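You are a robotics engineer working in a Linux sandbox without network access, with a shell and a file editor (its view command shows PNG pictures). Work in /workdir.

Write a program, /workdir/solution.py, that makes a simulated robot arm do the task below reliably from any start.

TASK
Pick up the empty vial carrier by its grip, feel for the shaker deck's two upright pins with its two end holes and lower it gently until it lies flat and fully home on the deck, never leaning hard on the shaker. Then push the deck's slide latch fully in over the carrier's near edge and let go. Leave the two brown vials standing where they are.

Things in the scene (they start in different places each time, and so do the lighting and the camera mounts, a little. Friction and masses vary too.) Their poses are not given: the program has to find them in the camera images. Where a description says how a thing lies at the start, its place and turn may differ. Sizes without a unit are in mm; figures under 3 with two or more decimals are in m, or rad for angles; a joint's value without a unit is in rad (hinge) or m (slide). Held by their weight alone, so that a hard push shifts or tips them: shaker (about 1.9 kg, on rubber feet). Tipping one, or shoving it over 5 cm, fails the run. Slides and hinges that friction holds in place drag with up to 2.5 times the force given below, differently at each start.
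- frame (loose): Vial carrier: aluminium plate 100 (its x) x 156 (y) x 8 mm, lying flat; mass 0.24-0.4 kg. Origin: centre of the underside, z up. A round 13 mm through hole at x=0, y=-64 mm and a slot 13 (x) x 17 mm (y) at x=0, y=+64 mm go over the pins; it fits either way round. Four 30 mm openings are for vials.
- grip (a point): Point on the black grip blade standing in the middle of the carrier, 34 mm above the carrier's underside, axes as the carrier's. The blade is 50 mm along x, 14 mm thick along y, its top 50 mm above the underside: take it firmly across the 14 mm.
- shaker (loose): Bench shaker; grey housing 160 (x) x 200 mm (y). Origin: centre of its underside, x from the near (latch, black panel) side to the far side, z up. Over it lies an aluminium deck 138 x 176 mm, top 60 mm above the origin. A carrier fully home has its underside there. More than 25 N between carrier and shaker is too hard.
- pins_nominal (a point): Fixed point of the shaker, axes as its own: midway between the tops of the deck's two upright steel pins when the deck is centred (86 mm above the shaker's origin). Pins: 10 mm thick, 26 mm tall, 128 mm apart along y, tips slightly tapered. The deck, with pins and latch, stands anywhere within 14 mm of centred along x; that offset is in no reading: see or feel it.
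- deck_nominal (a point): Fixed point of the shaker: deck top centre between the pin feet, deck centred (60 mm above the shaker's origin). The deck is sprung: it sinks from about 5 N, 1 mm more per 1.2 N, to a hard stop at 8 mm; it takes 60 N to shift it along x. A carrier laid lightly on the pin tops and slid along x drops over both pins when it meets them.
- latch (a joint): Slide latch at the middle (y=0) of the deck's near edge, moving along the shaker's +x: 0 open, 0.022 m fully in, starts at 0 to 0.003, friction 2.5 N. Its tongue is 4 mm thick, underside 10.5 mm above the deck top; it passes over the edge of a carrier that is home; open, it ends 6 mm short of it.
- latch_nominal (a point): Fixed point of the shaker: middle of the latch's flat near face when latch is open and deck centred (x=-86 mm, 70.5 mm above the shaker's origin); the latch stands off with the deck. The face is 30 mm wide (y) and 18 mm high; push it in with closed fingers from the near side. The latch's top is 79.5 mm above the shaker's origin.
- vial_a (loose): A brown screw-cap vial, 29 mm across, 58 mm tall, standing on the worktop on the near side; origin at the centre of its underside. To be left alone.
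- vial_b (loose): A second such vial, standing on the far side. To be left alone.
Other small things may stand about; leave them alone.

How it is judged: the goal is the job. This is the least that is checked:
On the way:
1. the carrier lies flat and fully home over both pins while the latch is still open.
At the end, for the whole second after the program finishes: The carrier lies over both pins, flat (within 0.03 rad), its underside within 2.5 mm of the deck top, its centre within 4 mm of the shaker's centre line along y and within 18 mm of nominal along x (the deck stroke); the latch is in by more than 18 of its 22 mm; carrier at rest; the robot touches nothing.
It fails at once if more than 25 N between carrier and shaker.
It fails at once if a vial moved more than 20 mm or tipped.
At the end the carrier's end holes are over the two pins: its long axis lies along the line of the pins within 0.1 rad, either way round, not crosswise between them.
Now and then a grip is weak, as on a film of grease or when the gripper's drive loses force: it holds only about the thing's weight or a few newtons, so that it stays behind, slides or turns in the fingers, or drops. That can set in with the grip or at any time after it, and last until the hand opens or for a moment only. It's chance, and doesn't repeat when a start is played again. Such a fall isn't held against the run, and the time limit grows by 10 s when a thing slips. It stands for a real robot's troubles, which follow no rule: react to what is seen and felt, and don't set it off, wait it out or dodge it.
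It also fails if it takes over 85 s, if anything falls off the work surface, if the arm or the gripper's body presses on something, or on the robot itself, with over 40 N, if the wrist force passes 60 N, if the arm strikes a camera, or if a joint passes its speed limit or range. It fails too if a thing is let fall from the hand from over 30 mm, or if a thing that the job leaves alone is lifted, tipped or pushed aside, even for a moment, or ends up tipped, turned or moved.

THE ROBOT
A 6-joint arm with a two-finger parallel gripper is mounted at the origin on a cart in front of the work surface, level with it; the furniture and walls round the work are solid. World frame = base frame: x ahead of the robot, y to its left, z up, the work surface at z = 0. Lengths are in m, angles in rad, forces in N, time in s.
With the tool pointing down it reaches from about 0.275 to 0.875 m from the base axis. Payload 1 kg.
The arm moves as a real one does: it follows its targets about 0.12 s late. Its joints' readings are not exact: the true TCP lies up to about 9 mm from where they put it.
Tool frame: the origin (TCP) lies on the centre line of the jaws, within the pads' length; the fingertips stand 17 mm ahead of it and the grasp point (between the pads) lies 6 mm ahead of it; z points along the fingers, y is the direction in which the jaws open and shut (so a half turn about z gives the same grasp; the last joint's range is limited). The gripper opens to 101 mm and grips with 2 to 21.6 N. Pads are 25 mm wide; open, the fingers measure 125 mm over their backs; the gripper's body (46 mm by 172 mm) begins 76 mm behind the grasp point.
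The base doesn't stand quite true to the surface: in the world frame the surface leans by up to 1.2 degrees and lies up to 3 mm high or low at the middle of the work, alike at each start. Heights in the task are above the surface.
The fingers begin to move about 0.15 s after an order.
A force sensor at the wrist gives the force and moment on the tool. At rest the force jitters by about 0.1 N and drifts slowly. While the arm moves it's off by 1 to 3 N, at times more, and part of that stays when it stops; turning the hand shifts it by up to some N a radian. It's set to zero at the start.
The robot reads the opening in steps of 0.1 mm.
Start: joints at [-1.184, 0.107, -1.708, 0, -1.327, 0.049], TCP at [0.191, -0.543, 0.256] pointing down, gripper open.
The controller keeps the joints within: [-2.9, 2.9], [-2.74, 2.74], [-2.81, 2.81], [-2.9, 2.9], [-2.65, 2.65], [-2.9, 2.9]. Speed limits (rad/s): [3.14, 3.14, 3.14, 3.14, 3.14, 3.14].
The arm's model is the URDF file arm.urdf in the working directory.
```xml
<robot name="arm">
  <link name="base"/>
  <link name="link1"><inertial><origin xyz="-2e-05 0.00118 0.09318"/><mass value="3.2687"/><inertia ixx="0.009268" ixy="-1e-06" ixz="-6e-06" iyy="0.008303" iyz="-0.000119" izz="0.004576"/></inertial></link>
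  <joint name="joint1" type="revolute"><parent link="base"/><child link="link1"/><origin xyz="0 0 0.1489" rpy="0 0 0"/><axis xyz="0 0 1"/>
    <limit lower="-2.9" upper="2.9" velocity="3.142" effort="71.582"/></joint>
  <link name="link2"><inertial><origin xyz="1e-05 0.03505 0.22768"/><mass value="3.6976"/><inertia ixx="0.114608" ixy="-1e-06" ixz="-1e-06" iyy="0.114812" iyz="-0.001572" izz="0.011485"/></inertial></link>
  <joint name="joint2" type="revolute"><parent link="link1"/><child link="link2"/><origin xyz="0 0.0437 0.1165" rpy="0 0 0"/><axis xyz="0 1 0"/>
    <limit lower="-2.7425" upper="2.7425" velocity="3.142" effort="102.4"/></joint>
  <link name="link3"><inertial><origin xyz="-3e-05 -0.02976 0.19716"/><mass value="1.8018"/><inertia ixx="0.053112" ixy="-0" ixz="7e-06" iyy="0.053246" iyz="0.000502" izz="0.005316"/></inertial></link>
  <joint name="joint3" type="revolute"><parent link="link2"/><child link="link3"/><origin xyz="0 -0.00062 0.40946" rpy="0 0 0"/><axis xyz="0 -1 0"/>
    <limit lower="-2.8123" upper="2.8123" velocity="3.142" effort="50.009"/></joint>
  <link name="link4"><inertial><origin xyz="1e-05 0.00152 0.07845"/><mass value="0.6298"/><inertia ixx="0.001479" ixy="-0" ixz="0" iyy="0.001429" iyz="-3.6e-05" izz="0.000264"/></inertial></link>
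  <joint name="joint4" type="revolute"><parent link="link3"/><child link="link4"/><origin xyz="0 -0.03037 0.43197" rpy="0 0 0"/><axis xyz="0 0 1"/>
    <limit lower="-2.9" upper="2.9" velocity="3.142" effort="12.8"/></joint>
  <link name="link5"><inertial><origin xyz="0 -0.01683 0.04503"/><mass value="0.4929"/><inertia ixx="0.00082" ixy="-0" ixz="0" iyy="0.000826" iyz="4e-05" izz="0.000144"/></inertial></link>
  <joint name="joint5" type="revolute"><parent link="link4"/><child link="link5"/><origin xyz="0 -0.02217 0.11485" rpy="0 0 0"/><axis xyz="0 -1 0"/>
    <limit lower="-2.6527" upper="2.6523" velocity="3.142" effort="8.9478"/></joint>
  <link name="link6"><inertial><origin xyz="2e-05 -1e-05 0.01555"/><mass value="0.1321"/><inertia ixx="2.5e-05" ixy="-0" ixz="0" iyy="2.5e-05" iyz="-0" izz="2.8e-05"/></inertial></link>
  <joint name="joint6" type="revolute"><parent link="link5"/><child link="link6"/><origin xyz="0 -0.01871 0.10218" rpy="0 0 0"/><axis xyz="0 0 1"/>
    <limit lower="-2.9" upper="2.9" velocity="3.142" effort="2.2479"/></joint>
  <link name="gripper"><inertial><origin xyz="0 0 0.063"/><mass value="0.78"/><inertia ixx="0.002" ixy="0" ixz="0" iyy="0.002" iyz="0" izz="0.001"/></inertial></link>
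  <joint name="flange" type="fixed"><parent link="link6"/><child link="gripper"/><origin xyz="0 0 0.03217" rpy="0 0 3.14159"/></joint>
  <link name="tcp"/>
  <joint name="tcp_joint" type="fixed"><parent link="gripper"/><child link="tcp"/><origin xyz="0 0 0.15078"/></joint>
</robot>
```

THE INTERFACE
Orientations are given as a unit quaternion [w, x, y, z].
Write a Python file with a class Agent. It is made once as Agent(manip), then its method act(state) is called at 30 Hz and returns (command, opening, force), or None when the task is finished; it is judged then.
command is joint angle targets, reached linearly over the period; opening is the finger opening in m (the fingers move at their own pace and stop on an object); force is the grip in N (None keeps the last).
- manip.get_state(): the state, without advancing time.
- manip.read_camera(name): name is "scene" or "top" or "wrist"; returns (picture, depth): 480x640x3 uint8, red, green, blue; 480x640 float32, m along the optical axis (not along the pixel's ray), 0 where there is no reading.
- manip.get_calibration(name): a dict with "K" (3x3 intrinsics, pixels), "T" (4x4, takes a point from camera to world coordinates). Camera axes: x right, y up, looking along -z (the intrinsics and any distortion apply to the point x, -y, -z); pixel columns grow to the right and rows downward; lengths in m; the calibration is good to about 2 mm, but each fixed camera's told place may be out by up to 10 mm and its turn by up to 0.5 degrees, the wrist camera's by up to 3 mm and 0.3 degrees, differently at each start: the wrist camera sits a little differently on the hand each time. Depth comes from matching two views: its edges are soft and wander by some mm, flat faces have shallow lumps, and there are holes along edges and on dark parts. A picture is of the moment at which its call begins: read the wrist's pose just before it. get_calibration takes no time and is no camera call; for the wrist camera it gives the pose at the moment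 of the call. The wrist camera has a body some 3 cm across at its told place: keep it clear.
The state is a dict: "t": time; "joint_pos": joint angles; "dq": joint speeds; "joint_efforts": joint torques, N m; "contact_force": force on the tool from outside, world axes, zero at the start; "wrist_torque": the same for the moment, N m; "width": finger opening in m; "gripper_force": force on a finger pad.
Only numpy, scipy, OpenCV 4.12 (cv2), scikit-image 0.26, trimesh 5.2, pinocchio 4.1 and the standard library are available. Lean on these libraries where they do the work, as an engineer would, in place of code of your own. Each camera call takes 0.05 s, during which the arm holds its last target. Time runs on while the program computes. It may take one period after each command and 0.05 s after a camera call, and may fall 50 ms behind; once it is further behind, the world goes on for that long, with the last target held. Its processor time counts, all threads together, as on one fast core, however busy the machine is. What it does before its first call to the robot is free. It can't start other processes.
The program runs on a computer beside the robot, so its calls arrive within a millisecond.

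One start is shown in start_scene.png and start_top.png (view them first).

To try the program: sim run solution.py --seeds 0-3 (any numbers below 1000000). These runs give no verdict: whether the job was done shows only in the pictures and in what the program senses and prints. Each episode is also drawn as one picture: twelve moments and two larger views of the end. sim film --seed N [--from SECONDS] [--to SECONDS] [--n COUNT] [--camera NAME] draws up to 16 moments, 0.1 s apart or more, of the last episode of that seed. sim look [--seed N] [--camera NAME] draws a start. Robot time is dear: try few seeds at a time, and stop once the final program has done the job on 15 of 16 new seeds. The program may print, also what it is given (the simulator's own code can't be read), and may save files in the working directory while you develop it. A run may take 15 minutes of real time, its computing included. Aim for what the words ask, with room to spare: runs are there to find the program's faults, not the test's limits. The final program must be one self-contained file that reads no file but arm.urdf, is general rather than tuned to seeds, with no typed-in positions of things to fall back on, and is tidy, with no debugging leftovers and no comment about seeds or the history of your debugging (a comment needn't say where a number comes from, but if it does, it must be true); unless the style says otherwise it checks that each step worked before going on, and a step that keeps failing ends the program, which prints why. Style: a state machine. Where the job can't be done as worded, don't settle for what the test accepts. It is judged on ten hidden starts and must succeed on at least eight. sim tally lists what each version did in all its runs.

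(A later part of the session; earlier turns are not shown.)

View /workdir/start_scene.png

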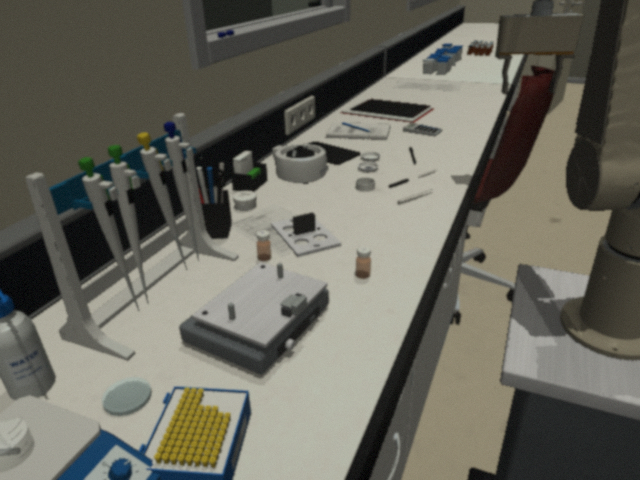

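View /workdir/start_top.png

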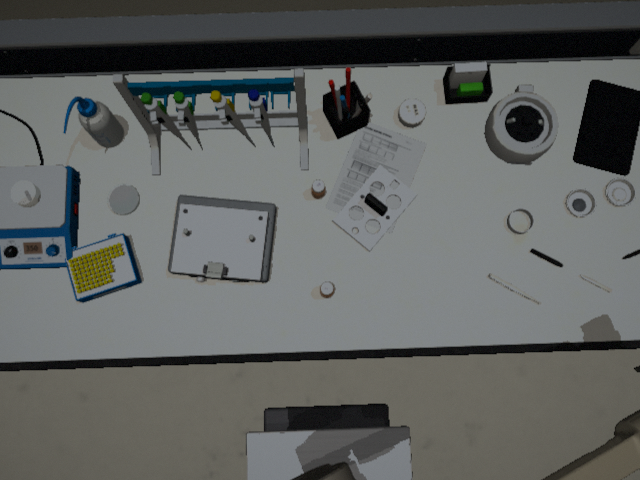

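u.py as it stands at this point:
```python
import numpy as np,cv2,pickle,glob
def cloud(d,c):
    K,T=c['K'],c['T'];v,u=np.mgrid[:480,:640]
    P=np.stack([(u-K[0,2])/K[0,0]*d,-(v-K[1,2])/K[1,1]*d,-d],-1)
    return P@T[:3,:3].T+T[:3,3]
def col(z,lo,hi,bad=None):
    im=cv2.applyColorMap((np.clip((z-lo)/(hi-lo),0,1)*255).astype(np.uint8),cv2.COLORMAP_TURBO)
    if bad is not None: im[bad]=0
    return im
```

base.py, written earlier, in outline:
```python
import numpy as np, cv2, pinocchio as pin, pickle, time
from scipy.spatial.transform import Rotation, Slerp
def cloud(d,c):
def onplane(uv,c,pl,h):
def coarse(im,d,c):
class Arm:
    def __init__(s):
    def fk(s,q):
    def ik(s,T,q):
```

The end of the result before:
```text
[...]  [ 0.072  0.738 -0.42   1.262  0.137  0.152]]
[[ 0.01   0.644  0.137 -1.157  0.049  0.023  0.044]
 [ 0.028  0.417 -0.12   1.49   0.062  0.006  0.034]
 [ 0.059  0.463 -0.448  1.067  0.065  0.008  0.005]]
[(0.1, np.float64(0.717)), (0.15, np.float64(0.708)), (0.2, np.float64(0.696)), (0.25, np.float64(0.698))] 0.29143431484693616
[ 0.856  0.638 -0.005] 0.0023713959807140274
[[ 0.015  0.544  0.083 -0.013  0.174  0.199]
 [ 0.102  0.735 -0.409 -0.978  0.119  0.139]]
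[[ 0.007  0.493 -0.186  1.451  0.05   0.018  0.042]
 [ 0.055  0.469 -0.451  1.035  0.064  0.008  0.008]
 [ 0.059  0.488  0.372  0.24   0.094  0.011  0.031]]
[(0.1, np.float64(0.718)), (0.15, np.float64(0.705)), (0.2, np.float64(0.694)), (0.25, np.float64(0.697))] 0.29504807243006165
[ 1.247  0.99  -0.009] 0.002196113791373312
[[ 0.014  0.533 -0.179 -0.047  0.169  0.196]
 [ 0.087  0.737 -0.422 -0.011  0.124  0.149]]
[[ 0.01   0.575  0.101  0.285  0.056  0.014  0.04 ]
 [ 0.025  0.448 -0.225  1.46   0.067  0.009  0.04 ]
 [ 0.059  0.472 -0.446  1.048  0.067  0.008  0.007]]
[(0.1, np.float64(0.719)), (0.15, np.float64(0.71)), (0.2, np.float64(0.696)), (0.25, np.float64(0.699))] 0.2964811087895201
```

```bash
cd /workdir; cat > look.py <<E
$(cat base.py)
class Agent:
    def __init__(s,m): s.m=m;s.a=Arm();s.g=s.run();s.w=.1;s.log=[];s.o={}
    def act(s,st):
        s.st=st
        if not hasattr(s,'q'): s.q=np.array(st['joint_pos'])
        try: next(s.g)
        except StopIteration:
            s.o['log']=s.log;pickle.dump(s.o,open(f'/workdir/d/l{time.time_ns()}.pkl','wb'));return None
        s.log.append((st,s.q.copy()))
        return s.q,s.w,10
    def mv(s,T,t):
        A=s.a.fk(s.q);n=int(t*30);sl=Slerp([0,1],Rotation.from_matrix([A[:3,:3],T[:3,:3]]))
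        for i in range(1,n+1):
            u=i/n;u=u**3*(10-15*u+6*u*u);M=np.eye(4);M[:3,:3]=sl(u).as_matrix();M[:3,3]=A[:3,3]*(1-u)+T[:3,3]*u
            s.q=s.a.ik(M,s.q);yield
    def shot(s,n):
        for _ in range(12):yield
        st=s.m.get_state();c=s.m.get_calibration('wrist');s.o[n]=(*s.m.read_camera('wrist'),c,st,s.q.copy())
    def run(s):
        s.o['top']=(*s.m.read_camera('top'),s.m.get_calibration('top'))
        pl,S,B,P,H=coarse(*s.o['top']);S=S[0];B=B[0];s.o['c']=pl,S,B;print(S,B)
        def pit(T):
            T=T.copy();T[:3,:3]=T[:3,:3]@Rotation.from_rotvec([0,.28,0]).as_matrix();return T
        yield from s.mv(pit(down(S[1]-.05,S[2],.22,S[3])),2.2)
        yield from s.shot('s0')
        yield from s.mv(pit(down(S[1]-.05,S[2],.14,S[3])),.8)
        yield from s.shot('s1')
        yield from s.mv(pit(down(S[1]-.05,S[2],.2,S[3])),.6)
        yield from s.mv(pit(down(min(B[1]-.03,.57),B[2],.17,B[3])),1.5)
        yield from s.shot('c0')
        s.w=0
        yield from s.shot('c1')
        yield from s.shot('c2')
E
sim run look.py --seeds 3-6
python3 -c "
from u import *
rows=[]
for f in sorted(glob.glob('d/l*.pkl')):
    o=pickle.load(open(f,'rb'));rows.append(np.hstack([o[k][0][...,::-1] for k in('s0','s1','c0')]))
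cv2.imwrite('m.png',np.vstack(rows))
rows=[]
for f in sorted(glob.glob('d/l*.pkl')):
    o=pickle.load(open(f,'rb'));rows.append(np.hstack([col(cloud(*o[k][1:3])[...,2],lo,lo+.06,o[k][1]==0) for k,lo in(('s0',.04),('s1',.04),('c2',-.01))]))
cv2.imwrite('m2.png',np.vstack(rows))
"
```

View /workdir/m.png

View /workdir/m2.png

```text
seed 3: ran (8.77 s, 0.07 s of it while the program computed)
  peaks (forces smoothed over 0.04 s; joint_speed as a share of its limit): {'wrist_N': 1.32, 'joint_speed': 0.93}
  printed:
    (0.01609830498695372, 0.529714822769165, -0.20911651849746704, np.float64(0.04627450869591754), 0.17500706017017365, 0.2010912448167801) (np.float64(0.012992474220861788), 0.4659441411495209, 0.1232062429189682, np.float64(-1.0164203305849333), 0.049519676715135574, 0.01817837357521057, np.float64(0.047690524511207935))
seed 4: ran (8.77 s, 0.07 s of it while the program computed)
  peaks (forces smoothed over 0.04 s; joint_speed as a share of its limit): {'wrist_N': 1.27, 'joint_speed': 0.55}
  printed:
    (0.007372983694076546, 0.5234299898147583, 0.12593935430049896, np.float64(-0.20097145692119422), 0.16635718941688538, 0.19898420572280884) (np.float64(0.013378958185087598), 0.5347405672073364, -0.1938655972480774, np.float64(-0.512824957408383), 0.058133359998464584, 0.01319342851638794, np.float64(0.04143902670301095))
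seed 5: ran (8.76 s, 0.06 s of it while the program computed)
  peaks (forces smoothed over 0.04 s; joint_speed as a share of its limit): {'wrist_N': 1.3, 'joint_speed': 0.8}
  printed:
    (0.008337684869766243, 0.4990597069263458, -0.12471850216388702, np.float64(-0.053908905207874724), 0.16486063599586487, 0.19652295112609863) (np.float64(0.010072013536624524), 0.643887996673584, 0.13661828637123108, np.float64(-1.1569793097582255), 0.04940339922904968, 0.02284296788275242, np.float64(0.04363244488292179))
seed 6: ran (8.77 s, 0.07 s of it while the program computed)
  peaks (forces smoothed over 0.04 s; joint_speed as a share of its limit): {'wrist_N': 1.29, 'joint_speed': 0.97}
  printed:
    (0.014716886878013619, 0.543900191783905, 0.08324586600065231, np.float64(-0.01333884179382494), 0.17368768155574799, 0.19897079467773438) (np.float64(0.007011283139322599), 0.4928593635559082, -0.18634888529777527, np.float64(1.4512057464643435), 0.049879979342222214, 0.01838572323322296, np.float64(0.042276985714767776))
seed 3 drawn, picture: /workdir/pics/film_12_3.png
seed 4 drawn, picture: /workdir/pics/film_12_4.png
seed 5 drawn, picture: /workdir/pics/film_12_5.png
seed 6 drawn, picture: /workdir/pics/film_12_6.png
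4 run
```

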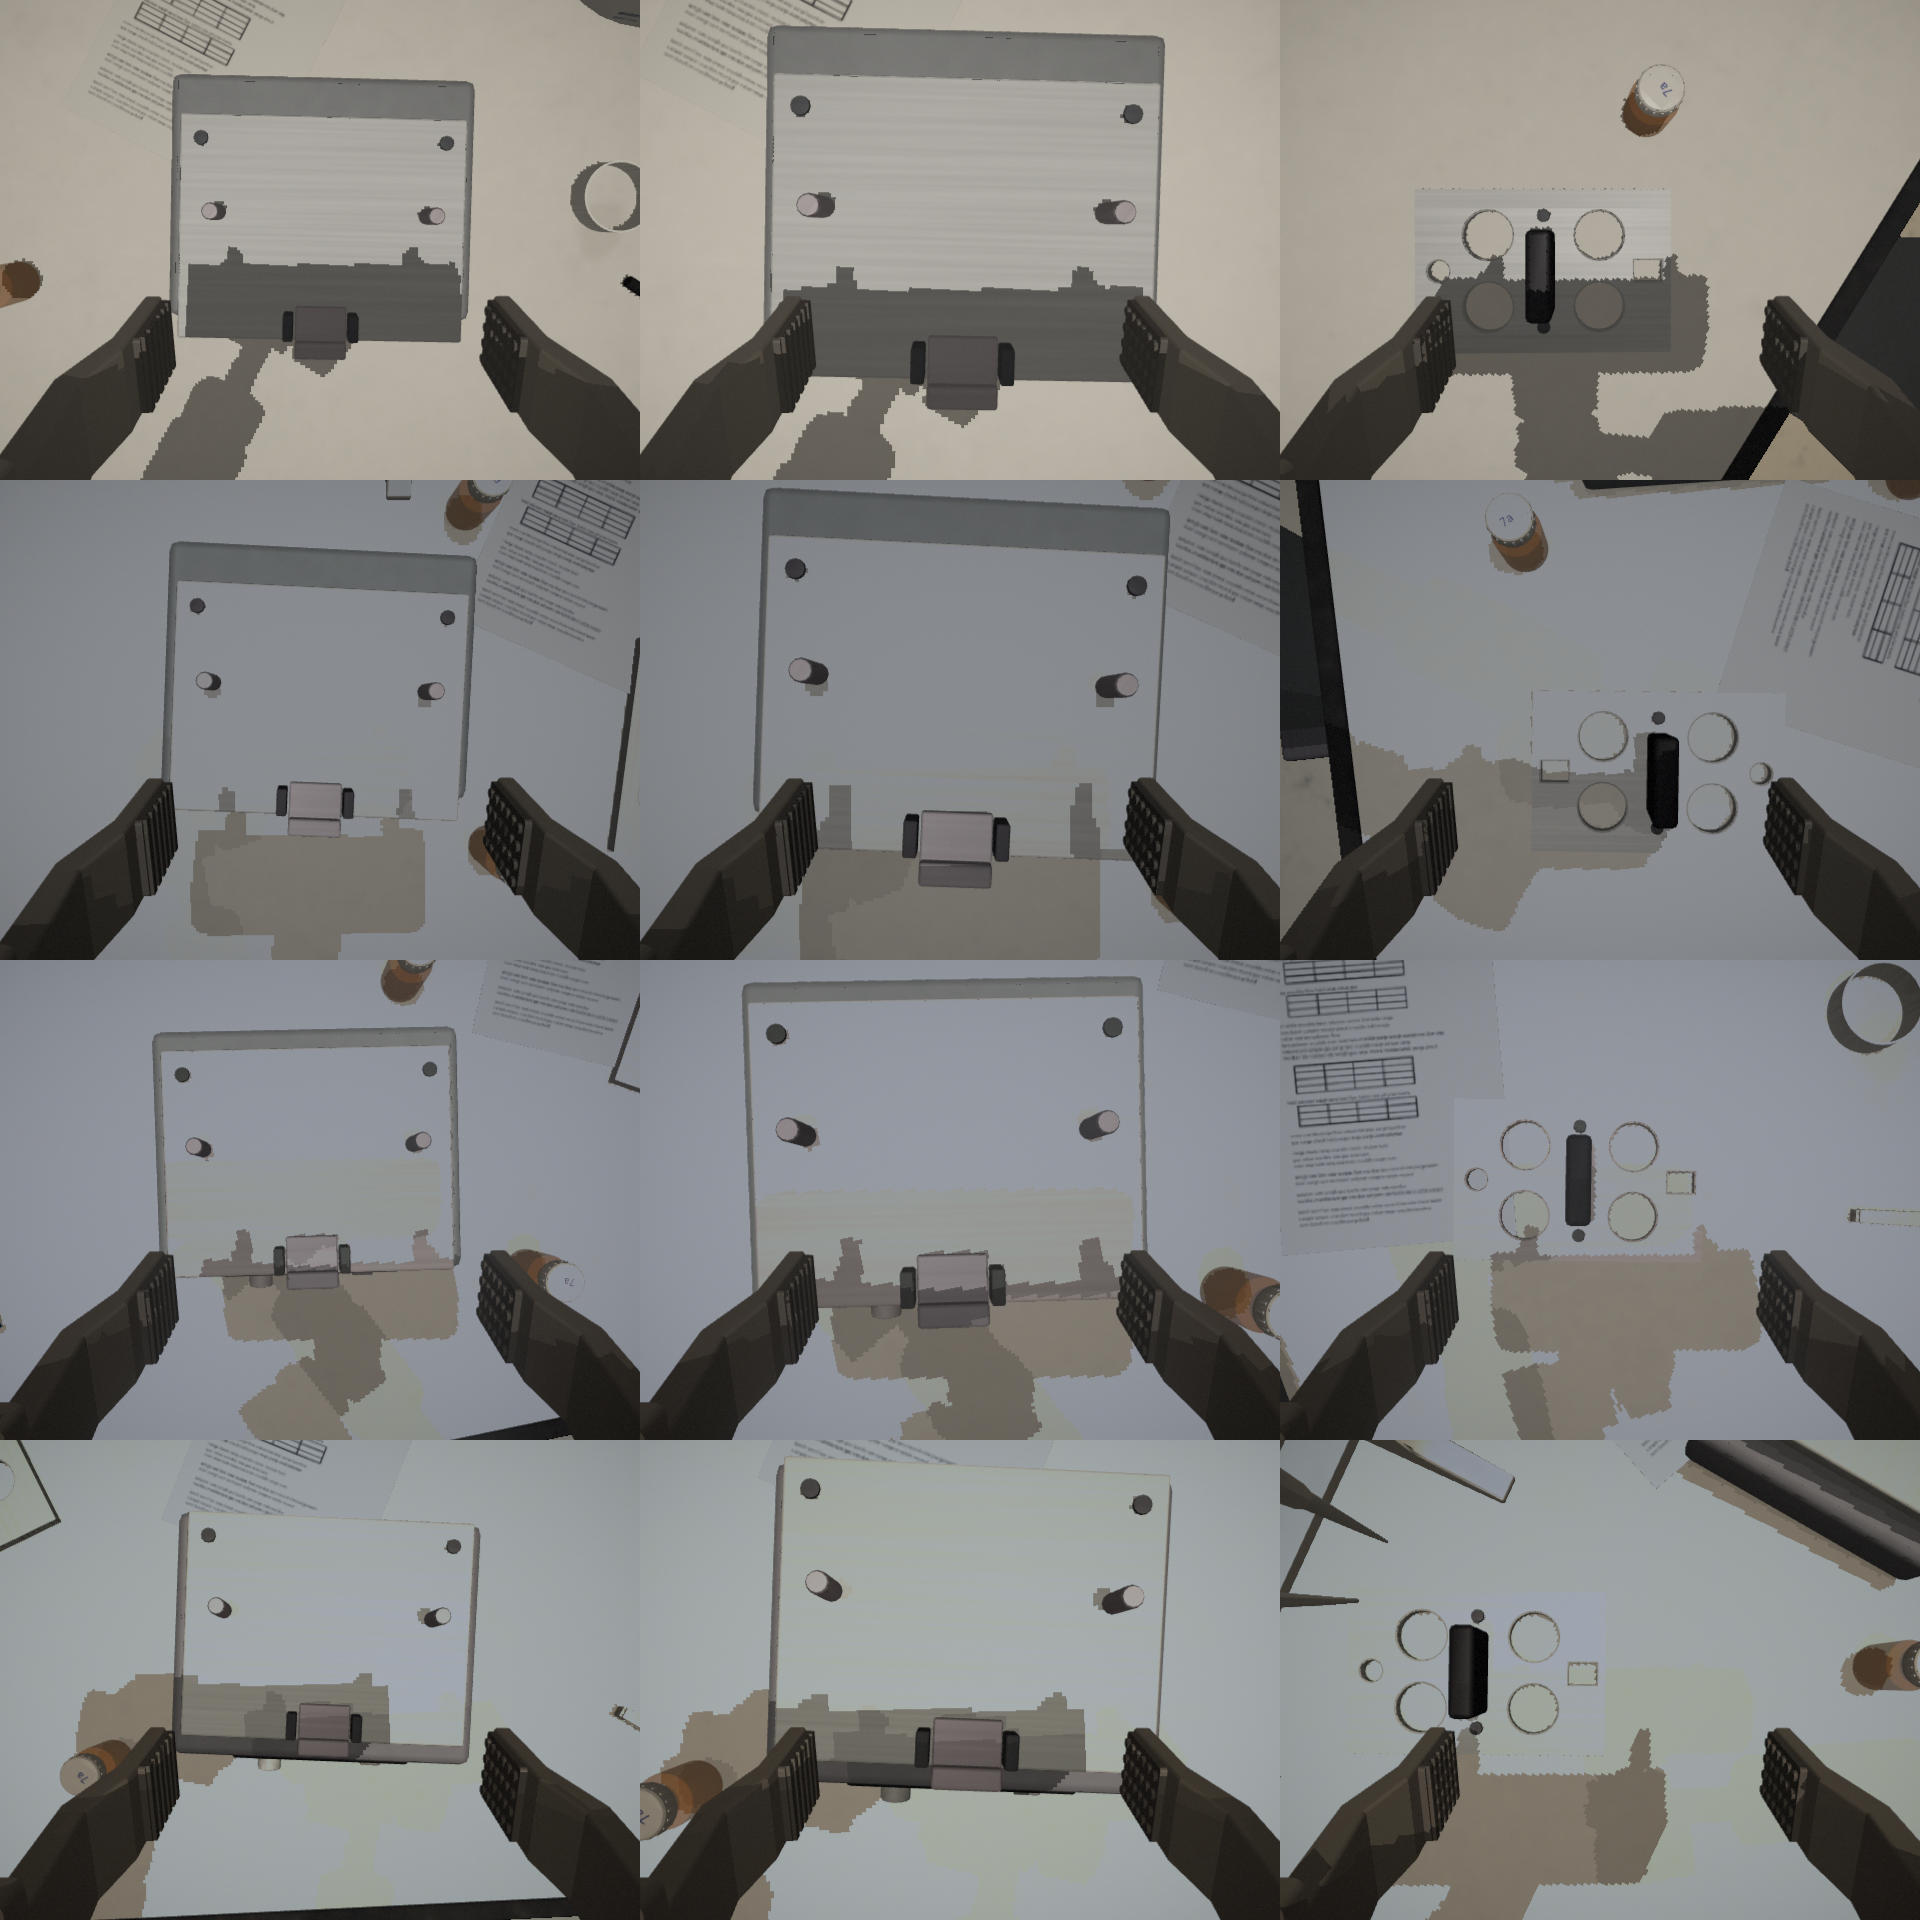

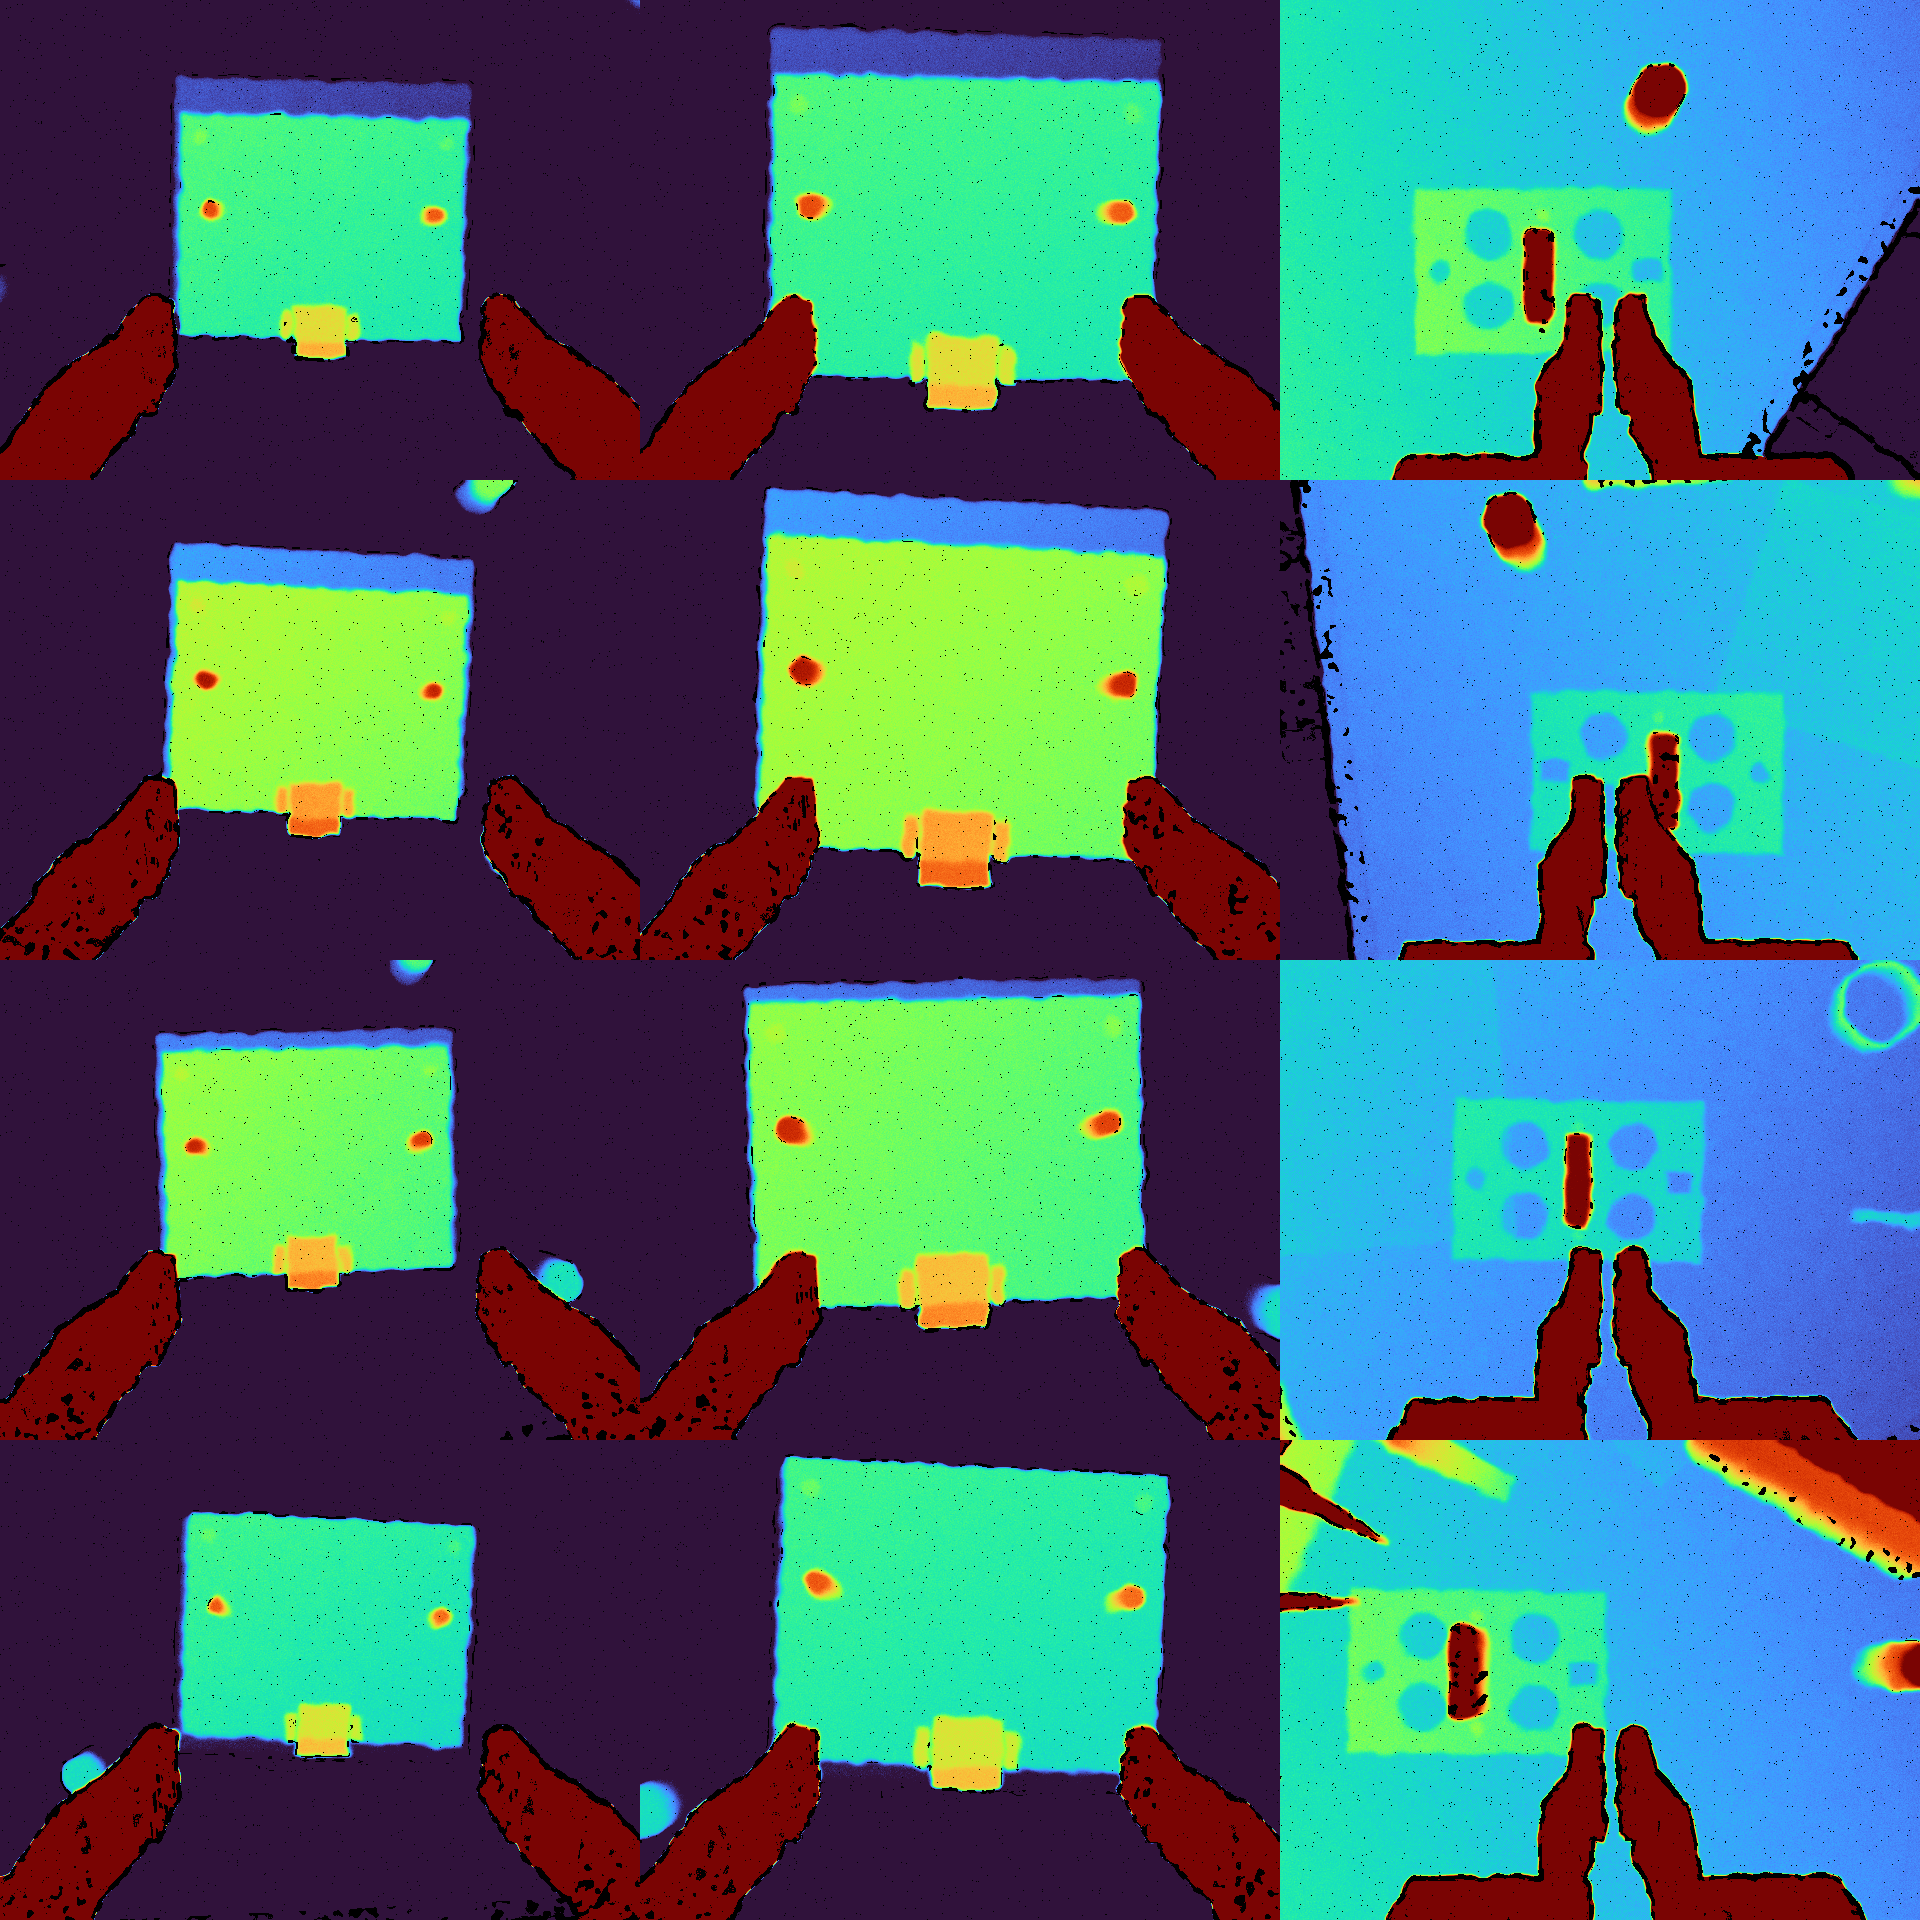

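```bash
cd /workdir; cat > per.py <<'E'
import numpy as np, cv2
from scipy.optimize import least_squares
from scipy.spatial.transform import Rotation
def pose(R=np.eye(3), p=(0,0,0)):
    T=np.eye(4);T[:3,:3]=R;T[:3,3]=p;return T
def shift(x=0,y=0,z=0): return pose(p=(x,y,z))
def turn(axis,a): return pose(Rotation.from_euler(axis,a).as_matrix())
def apply(T,P): return P@T[:3,:3].T+T[:3,3]
inv=np.linalg.inv
def box_distance(x,y,hx,hy):
    a,b=np.abs(x)-hx,np.abs(y)-hy
    return np.hypot(np.maximum(a,0),np.maximum(b,0))+np.minimum(np.maximum(a,b),0)
class View:
    def __init__(s,im,d,c):
        s.im,s.K,s.T=im,c['K'],c['T'];v,u=np.mgrid[:480,:640].astype(np.float32);K=s.K
        d=np.where(d>0,d,np.nan)
        s.P=apply(s.T,np.stack([(u-K[0,2])/K[0,0]*d,-(v-K[1,2])/K[1,1]*d,-d],-1)).astype(np.float32)
    def pts(s,k=3):
        P=s.P[::k,::k].reshape(-1,3);return P[np.isfinite(P[:,0])]
    def warp(s,img,F,half,res,border=np.nan,fl=cv2.INTER_NEAREST):
        M=inv(s.T)@F;n=int(round(half/res));A=np.array([[res,0,-n*res],[0,res,-n*res],[0,0,1]])
        Hm=s.K@np.diag([1,-1,-1])@M[:3][:,[0,1,3]]@A
        return cv2.warpPerspective(img,Hm,(2*n+1,2*n+1),flags=fl|cv2.WARP_INVERSE_MAP,borderValue=border)
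    def heights(s,F): return ((s.P-F[:3,3].astype(np.float32))@F[:3,2].astype(np.float32))
def plane(P):
    c=P.mean(0);n=np.linalg.eigh(np.cov((P-c).T))[1][:,0];return c,n*np.sign(n[2])
def frame(c,n,x):
    x=x-n*(x@n);x/=np.linalg.norm(x);return pose(np.c_[x,np.cross(n,x),n],c)
E
python3 -c "
from per import *
from base import Arm
import pickle,glob
np.set_printoptions(precision=2,suppress=True,linewidth=200)
A=Arm()
for f in sorted(glob.glob('d/l*.pkl')):
    o=pickle.load(open(f,'rb'));S=o['c'][1];print(f, o['c'][0]*57.3);outs=[]
    for k in('s0','s1'):
        V=View(*o[k][:3]);P=V.pts();P=P[(np.hypot(P[:,0]-S[1],P[:,1]-S[2])<.045)&(P[:,2]<.08)]
        c,n=plane(P);P=V.pts();Q=P[abs((P-c)@n)<.001];c,n=plane(Q);F=frame(c,n,np.array([np.cos(S[3]),np.sin(S[3]),0]))
        h=V.heights(F);m=((h>.02)&(h<.03)).astype(np.uint8);m=cv2.morphologyEx(m,cv2.MORPH_CLOSE,np.ones((3,3)));N,L,st,_=cv2.connectedComponentsWithStats(m)
        ps=[(np.nanmean(V.P[(L==i)&(h>.024)],0),np.nanpercentile(h[L==i],80)) for i in range(1,N) if st[i,4]>80 and ((L==i)&(h>.024)).sum()>20]
        ps=sorted(ps,key=lambda p:p[0][1])
        T=P[abs((P-c)@n+.06)<.003];ct,nt=plane(T)
        print(k,'n',n*57.3,'nt',nt*57.3,'sd',np.std((Q-c)@n)*1e3,'tab',(ct-c)@n*1e3,[(p*1e3,round(hh*1e3,1)) for p,hh in ps],np.linalg.norm(ps[0][0]-ps[-1][0])*1e3)
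        print('   cmd-read',(A.fk(o[k][3]['joint_pos'])-A.fk(o[k][4]))[:3,3]*1e3,(o[k][3]['joint_pos']-o[k][4])*1e3,o[k][3]['contact_force'],o[k][3]['wrist_torque'])
    for k in ('c0',):
        V=View(*o[k][:3]);P=V.pts();P=P[P[:,2]<.02];P=P[P[:,2]>-.03];c,n=plane(P)
        for t in(.003,.002,.001,.001):c,n=plane(P[abs((P-c)@n)<t])
        print('table at carrier',n*57.3,c)
for st,q in o['log'][::5]:print(round(st['t'],2),(st['joint_pos']-q)*1e3,st['contact_force'],st['wrist_torque'],round(st['width'],4),st['gripper_force'])
"
```

View /workdir/pics/film_12_5.png

```text
d/l1799213794545087700.pkl [ 0.55  0.6  -0.24]
s0 n [-1.   -0.73 57.29] nt [-1.1  -0.76 57.28] sd 0.5129146966349047 tab -60.19537440157022 [(array([ 527.45, -270.84,   87.72], dtype=float32), np.float32(25.9)), (array([ 524.91, -144.39,   89.31], dtype=float32), np.float32(26.0))] 126.48003
   cmd-read [-0.17 -0.22 -0.04] [-0.48  0.   -0.05 -0.09 -0.15 -0.04] [-0.91  0.19 -0.54] [0.   0.19 0.  ]
s1 n [-1.01 -0.71 57.29] nt [-1.14 -0.79 57.28] sd 0.49868461061415204 tab -60.216211757048875 [(array([ 526.97, -270.54,   87.57], dtype=float32), np.float32(26.0)), (array([ 523.56, -145.06,   89.17], dtype=float32), np.float32(26.2))] 125.530136
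   cmd-read [ 0.59 -0.14  0.54] [ 0.27  0.    0.93 -0.07  0.38  0.  ] [-0.71  0.4  -0.27] [0.   0.18 0.01]
table at carrier [-1.26 -1.21 57.27] [0.47 0.08 0.01]
d/l1799213794578786098.pkl [ 0.86  0.64 -0.29]
s0 n [-1.18 -1.11 57.28] nt [-1.21 -0.95 57.28] sd 0.5145433630840719 tab -60.02961345651628 [(array([539.98,  20.65,  93.69], dtype=float32), np.float32(25.9)), (array([547.62, 145.88,  96.27], dtype=float32), np.float32(26.0))] 125.48225
   cmd-read [-0.16 -0.36 -0.02] [-0.65 -0.42 -0.32  0.09 -0.35 -0.03] [-1.73 -0.25 -0.52] [ 0.01  0.25 -0.05]
s1 n [-1.12 -1.08 57.28] nt [-1.23 -0.98 57.28] sd 0.4972473784250334 tab -60.06366717377309 [(array([540.25,  20.49,  93.46], dtype=float32), np.float32(26.1)), (array([547.12, 145.81,  95.92], dtype=float32), np.float32(26.0))] 125.53346
   cmd-read [0.56 0.18 0.53] [ 0.14  0.05  0.92 -0.23  0.33  0.01] [-1.83 -0.04 -0.48] [ 0.04  0.23 -0.06]
table at carrier [-1.12 -0.55 57.29] [ 0.47 -0.14  0.  ]
d/l1799213795086433998.pkl [ 0.59  0.96 -0.89]
s0 n [-0.55 -1.2  57.28] nt [-1.13 -1.05 57.28] sd 0.48406957679850304 tab -60.20803135609722 [(array([525.87,  58.03,  90.9 ], dtype=float32), np.float32(25.8)), (array([547.11, 182.64,  93.69], dtype=float32), np.float32(25.7))] 126.44677
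   cmd-read [-0.15 -0.37  0.  ] [-0.63 -0.51 -0.36  0.14 -0.34 -0.01] [ 1.15 -0.35  0.07] [0.05 0.14 0.01]
s1 n [-0.32 -1.18 57.29] nt [-1.11 -1.06 57.28] sd 0.455034882810615 tab -60.4161146197741 [(array([524.55,  58.28,  90.31], dtype=float32), np.float32(25.8)), (array([546.66, 181.98,  93.15], dtype=float32), np.float32(26.1))] 125.692696
   cmd-read [0.49 0.41 0.5 ] [ 0.44  0.08  0.93 -0.23  0.31  0.01] [ 1.31 -0.4   0.1 ] [ 0.06  0.12 -0.  ]
table at carrier [-1.26 -0.81 57.28] [ 0.54 -0.21  0.  ]
d/l1799213795213326660.pkl [ 0.81  0.98 -0.61]
s0 n [ 1.42 -0.66 57.28] nt [-0.41 -0.68 57.29] sd 0.5049392200334955 tab -59.98320530344748 [(array([ 512.22, -196.13,   86.08], dtype=float32), np.float32(25.9)), (array([524.8 , -69.22,  87.55], dtype=float32), np.float32(26.5))] 127.53601
   cmd-read [-0.19 -0.22 -0.09] [-0.55 -0.04 -0.14 -0.03 -0.23 -0.01] [-1.45 -1.1  -0.49] [-0.07  0.28  0.06]
s1 n [ 1.51 -0.72 57.28] nt [-0.42 -0.71 57.29] sd 0.4943691028818784 tab -59.99963438757158 [(array([ 512.05, -196.19,   86.24], dtype=float32), np.float32(26.2)), (array([524.75, -69.33,  87.87], dtype=float32), np.float32(26.6))] 127.51012
   cmd-read [ 0.54 -0.13  0.51] [ 0.07  0.09  0.92 -0.14  0.31 -0.01] [-1.47 -1.13 -0.51] [-0.07  0.28  0.07]
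table at carrier [-1.23 -1.   57.28] [0.57 0.11 0.  ]
0.0 [-0.02  0.03  0.03 -0.01 -0.01  0.02] [0. 0. 0.] [-0.01 -0.   -0.  ] 0.1007 0.0
0.28 [-3.93  4.93 -1.27  0.02 -3.39  3.77] [-0.31  0.41  0.03] [ 0.03  0.   -0.  ] 0.1005 0.0
0.44 [-17.22  22.84  20.6   -3.81  -8.98  14.67] [-0.29 -0.08  0.53] [-0.03 -0.01  0.  ] 0.1 0.0
0.61 [-36.01  44.72  47.76  -8.06 -17.98  28.76] [-0.44 -0.56  0.05] [-0.02  0.02 -0.01] 0.1 0.0
0.78 [-58.86  64.32  67.94 -12.28 -25.17  40.14] [-0.47 -0.4  -1.01] [-0.03  0.05 -0.  ] 0.1 0.0
0.94 [-84.31  75.27  76.81 -14.58 -29.65  43.78] [-0.74  0.27 -0.15] [-0.01  0.06  0.02] 0.1 0.0
1.11 [-108.52   72.85   72.75  -13.48  -32.47   37.97] [-2.01 -0.66  0.92] [0.01 0.12 0.03] 0.1 0.0
1.27 [-125.26   56.4    57.56   -8.61  -35.71   25.99] [-1.18  0.02 -0.49] [0.03 0.14 0.03] 0.1 0.0
1.44 [-127.22   30.73   36.78   -2.    -38.98   14.66] [-0.34 -0.92 -0.53] [0.03 0.18 0.04] 0.1 0.0
1.61 [-111.53    5.76   17.18    3.32  -39.12    8.49] [-0.6   0.86 -1.46] [0.   0.19 0.05] 0.1 0.0
1.77 [-82.95  -9.81   3.76   5.99 -33.74   6.39] [-1.62 -1.17 -0.14] [-0.    0.23  0.07] 0.1 0.0
1.94 [-49.99 -15.18  -2.18   5.3  -23.83   4.82] [-1.13 -0.36 -0.74] [-0.    0.25  0.08] 0.1 0.0
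2.11 [-20.82 -12.43  -3.43   3.19 -12.45   2.44] [-0.88 -0.56 -0.62] [-0.02  0.27  0.08] 0.1 0.0
2.27 [-3.64 -4.77 -3.22  0.95 -3.54  0.48] [-1.58 -0.83 -0.93] [-0.04  0.28  0.07] 0.1 0.0
2.44 [-0.66 -1.38 -0.99 -0.02 -0.8   0.02] [-1.44 -1.16 -0.58] [-0.07  0.28  0.06] 0.1 0.0
2.61 [-0.67 -0.24 -0.36 -0.02 -0.37 -0.01] [-1.59 -1.07 -0.59] [-0.05  0.29  0.05] 0.1 0.0
2.83 [-0.35 -1.07  1.56 -0.13 -2.86  0.19] [-1.61 -1.2  -0.5 ] [-0.07  0.27  0.07] 0.1 0.0
2.99 [ -0.07 -13.52  19.7   -1.64 -28.56   2.15] [-1.24 -1.41  0.47] [-0.06  0.25  0.06] 0.1 0.0
3.16 [  0.08 -28.62  30.49  -3.07 -55.8    4.46] [-1.28 -2.22  0.41] [-0.06  0.28  0.05] 0.1 0.0
3.33 [  0.05 -27.95  21.97  -3.17 -50.84   4.45] [-1.95 -1.17  0.46] [-0.06  0.28  0.06] 0.1 0.0
3.49 [  0.    -8.15   5.47  -1.26 -18.58   1.69] [-2.27 -1.33 -1.51] [-0.07  0.28  0.05] 0.1 0.0
3.66 [ 0.08  0.29  0.72 -0.35 -1.48  0.16] [-1.63 -0.91 -1.02] [-0.06  0.28  0.05] 0.1 0.0
3.83 [ 0.07  0.24  0.61 -0.09 -0.26 -0.01] [-1.61 -1.12 -1.01] [-0.06  0.29  0.06] 0.1 0.0
4.04 [ 0.09  1.19 -0.06  0.03  1.71 -0.16] [-1.27 -1.23 -0.33] [-0.05  0.28  0.06] 0.1 0.0
4.21 [ -0.01  22.37 -16.07   2.51  35.35  -3.68] [-0.94 -1.25 -0.93] [-0.07  0.27  0.06] 0.1 0.0
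4.38 [  0.04  31.27 -29.26   3.45  56.44  -5.02] [-0.31 -1.57 -0.81] [-0.08  0.28  0.05] 0.1 0.0
4.54 [  0.08   9.79 -12.01   1.42  25.48  -2.25] [-2.02 -1.24 -0.27] [-0.06  0.27  0.06] 0.1 0.0
4.71 [ -5.78  -1.15  -0.18   4.31   1.11 -14.39] [-1.29 -0.87 -0.26] [-0.06  0.25  0.06] 0.1 0.0
4.88 [ -44.34   -5.62    1.06   30.64   -9.86 -106.77] [-2.28 -1.25 -0.69] [-0.1   0.29  0.05] 0.1 0.0
5.04 [ -98.28  -23.9    -5.94   71.78  -13.78 -245.14] [-1.1  -0.62 -1.22] [-0.1   0.28  0.04] 0.1 0.0
5.21 [-132.12  -61.96  -34.17   97.44    3.23 -350.03] [-1.37 -1.8  -0.02] [-0.03  0.3   0.03] 0.1 0.0
5.38 [-126.56 -100.07  -71.38   81.45   35.6  -364.11] [-1.95  0.14 -1.05] [0.05 0.25 0.03] 0.1 0.0
5.54 [ -93.49 -109.22  -94.66   41.74   56.64 -298.2 ] [-0.41  0.59 -1.34] [0.13 0.21 0.04] 0.1 0.0
5.71 [ -55.58  -85.19  -86.01   12.08   54.77 -199.79] [-0.46  1.09  0.25] [0.19 0.15 0.02] 0.1 0.0
5.88 [ -24.85  -43.25  -51.12    1.8    35.43 -101.64] [-0.6   0.34 -0.02] [0.25 0.11 0.03] 0.1 0.0
6.04 [ -5.14  -5.73 -13.71   1.06  13.64 -27.17] [ 0.7   0.59 -0.89] [0.26 0.08 0.02] 0.1 0.0
6.21 [-0.12  3.86 -1.56  1.19  2.6  -2.32] [-0.36  0.5  -0.84] [0.22 0.11 0.02] 0.1 0.0
6.38 [-0.12  1.94 -0.63  0.94  0.69 -0.09] [-0.36  0.76 -0.87] [0.23 0.11 0.02] 0.1 0.0
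6.59 [-0.15  0.17 -0.23  0.31  0.37  0.02] [-0.17  0.84 -0.64] [0.23 0.09 0.02] 0.1 0.0
6.76 [-0.14 -0.08 -0.16  0.15  0.16  0.03] [-0.2   0.47 -0.9 ] [0.22 0.09 0.02] 0.0969 0.0
6.92 [-0.13 -0.09 -0.06  0.09  0.05  0.03] [-0.08  0.68 -0.84] [0.21 0.1  0.02] 0.0751 0.0
7.14 [-0.14 -0.12 -0.01  0.01  0.03  0.02] [-0.17  0.65 -0.85] [0.22 0.1  0.02] 0.0442 0.0
7.31 [-0.1  -0.09 -0.01  0.03  0.02  0.03] [-0.15  0.57 -0.79] [0.22 0.09 0.02] 0.0204 0.0
```

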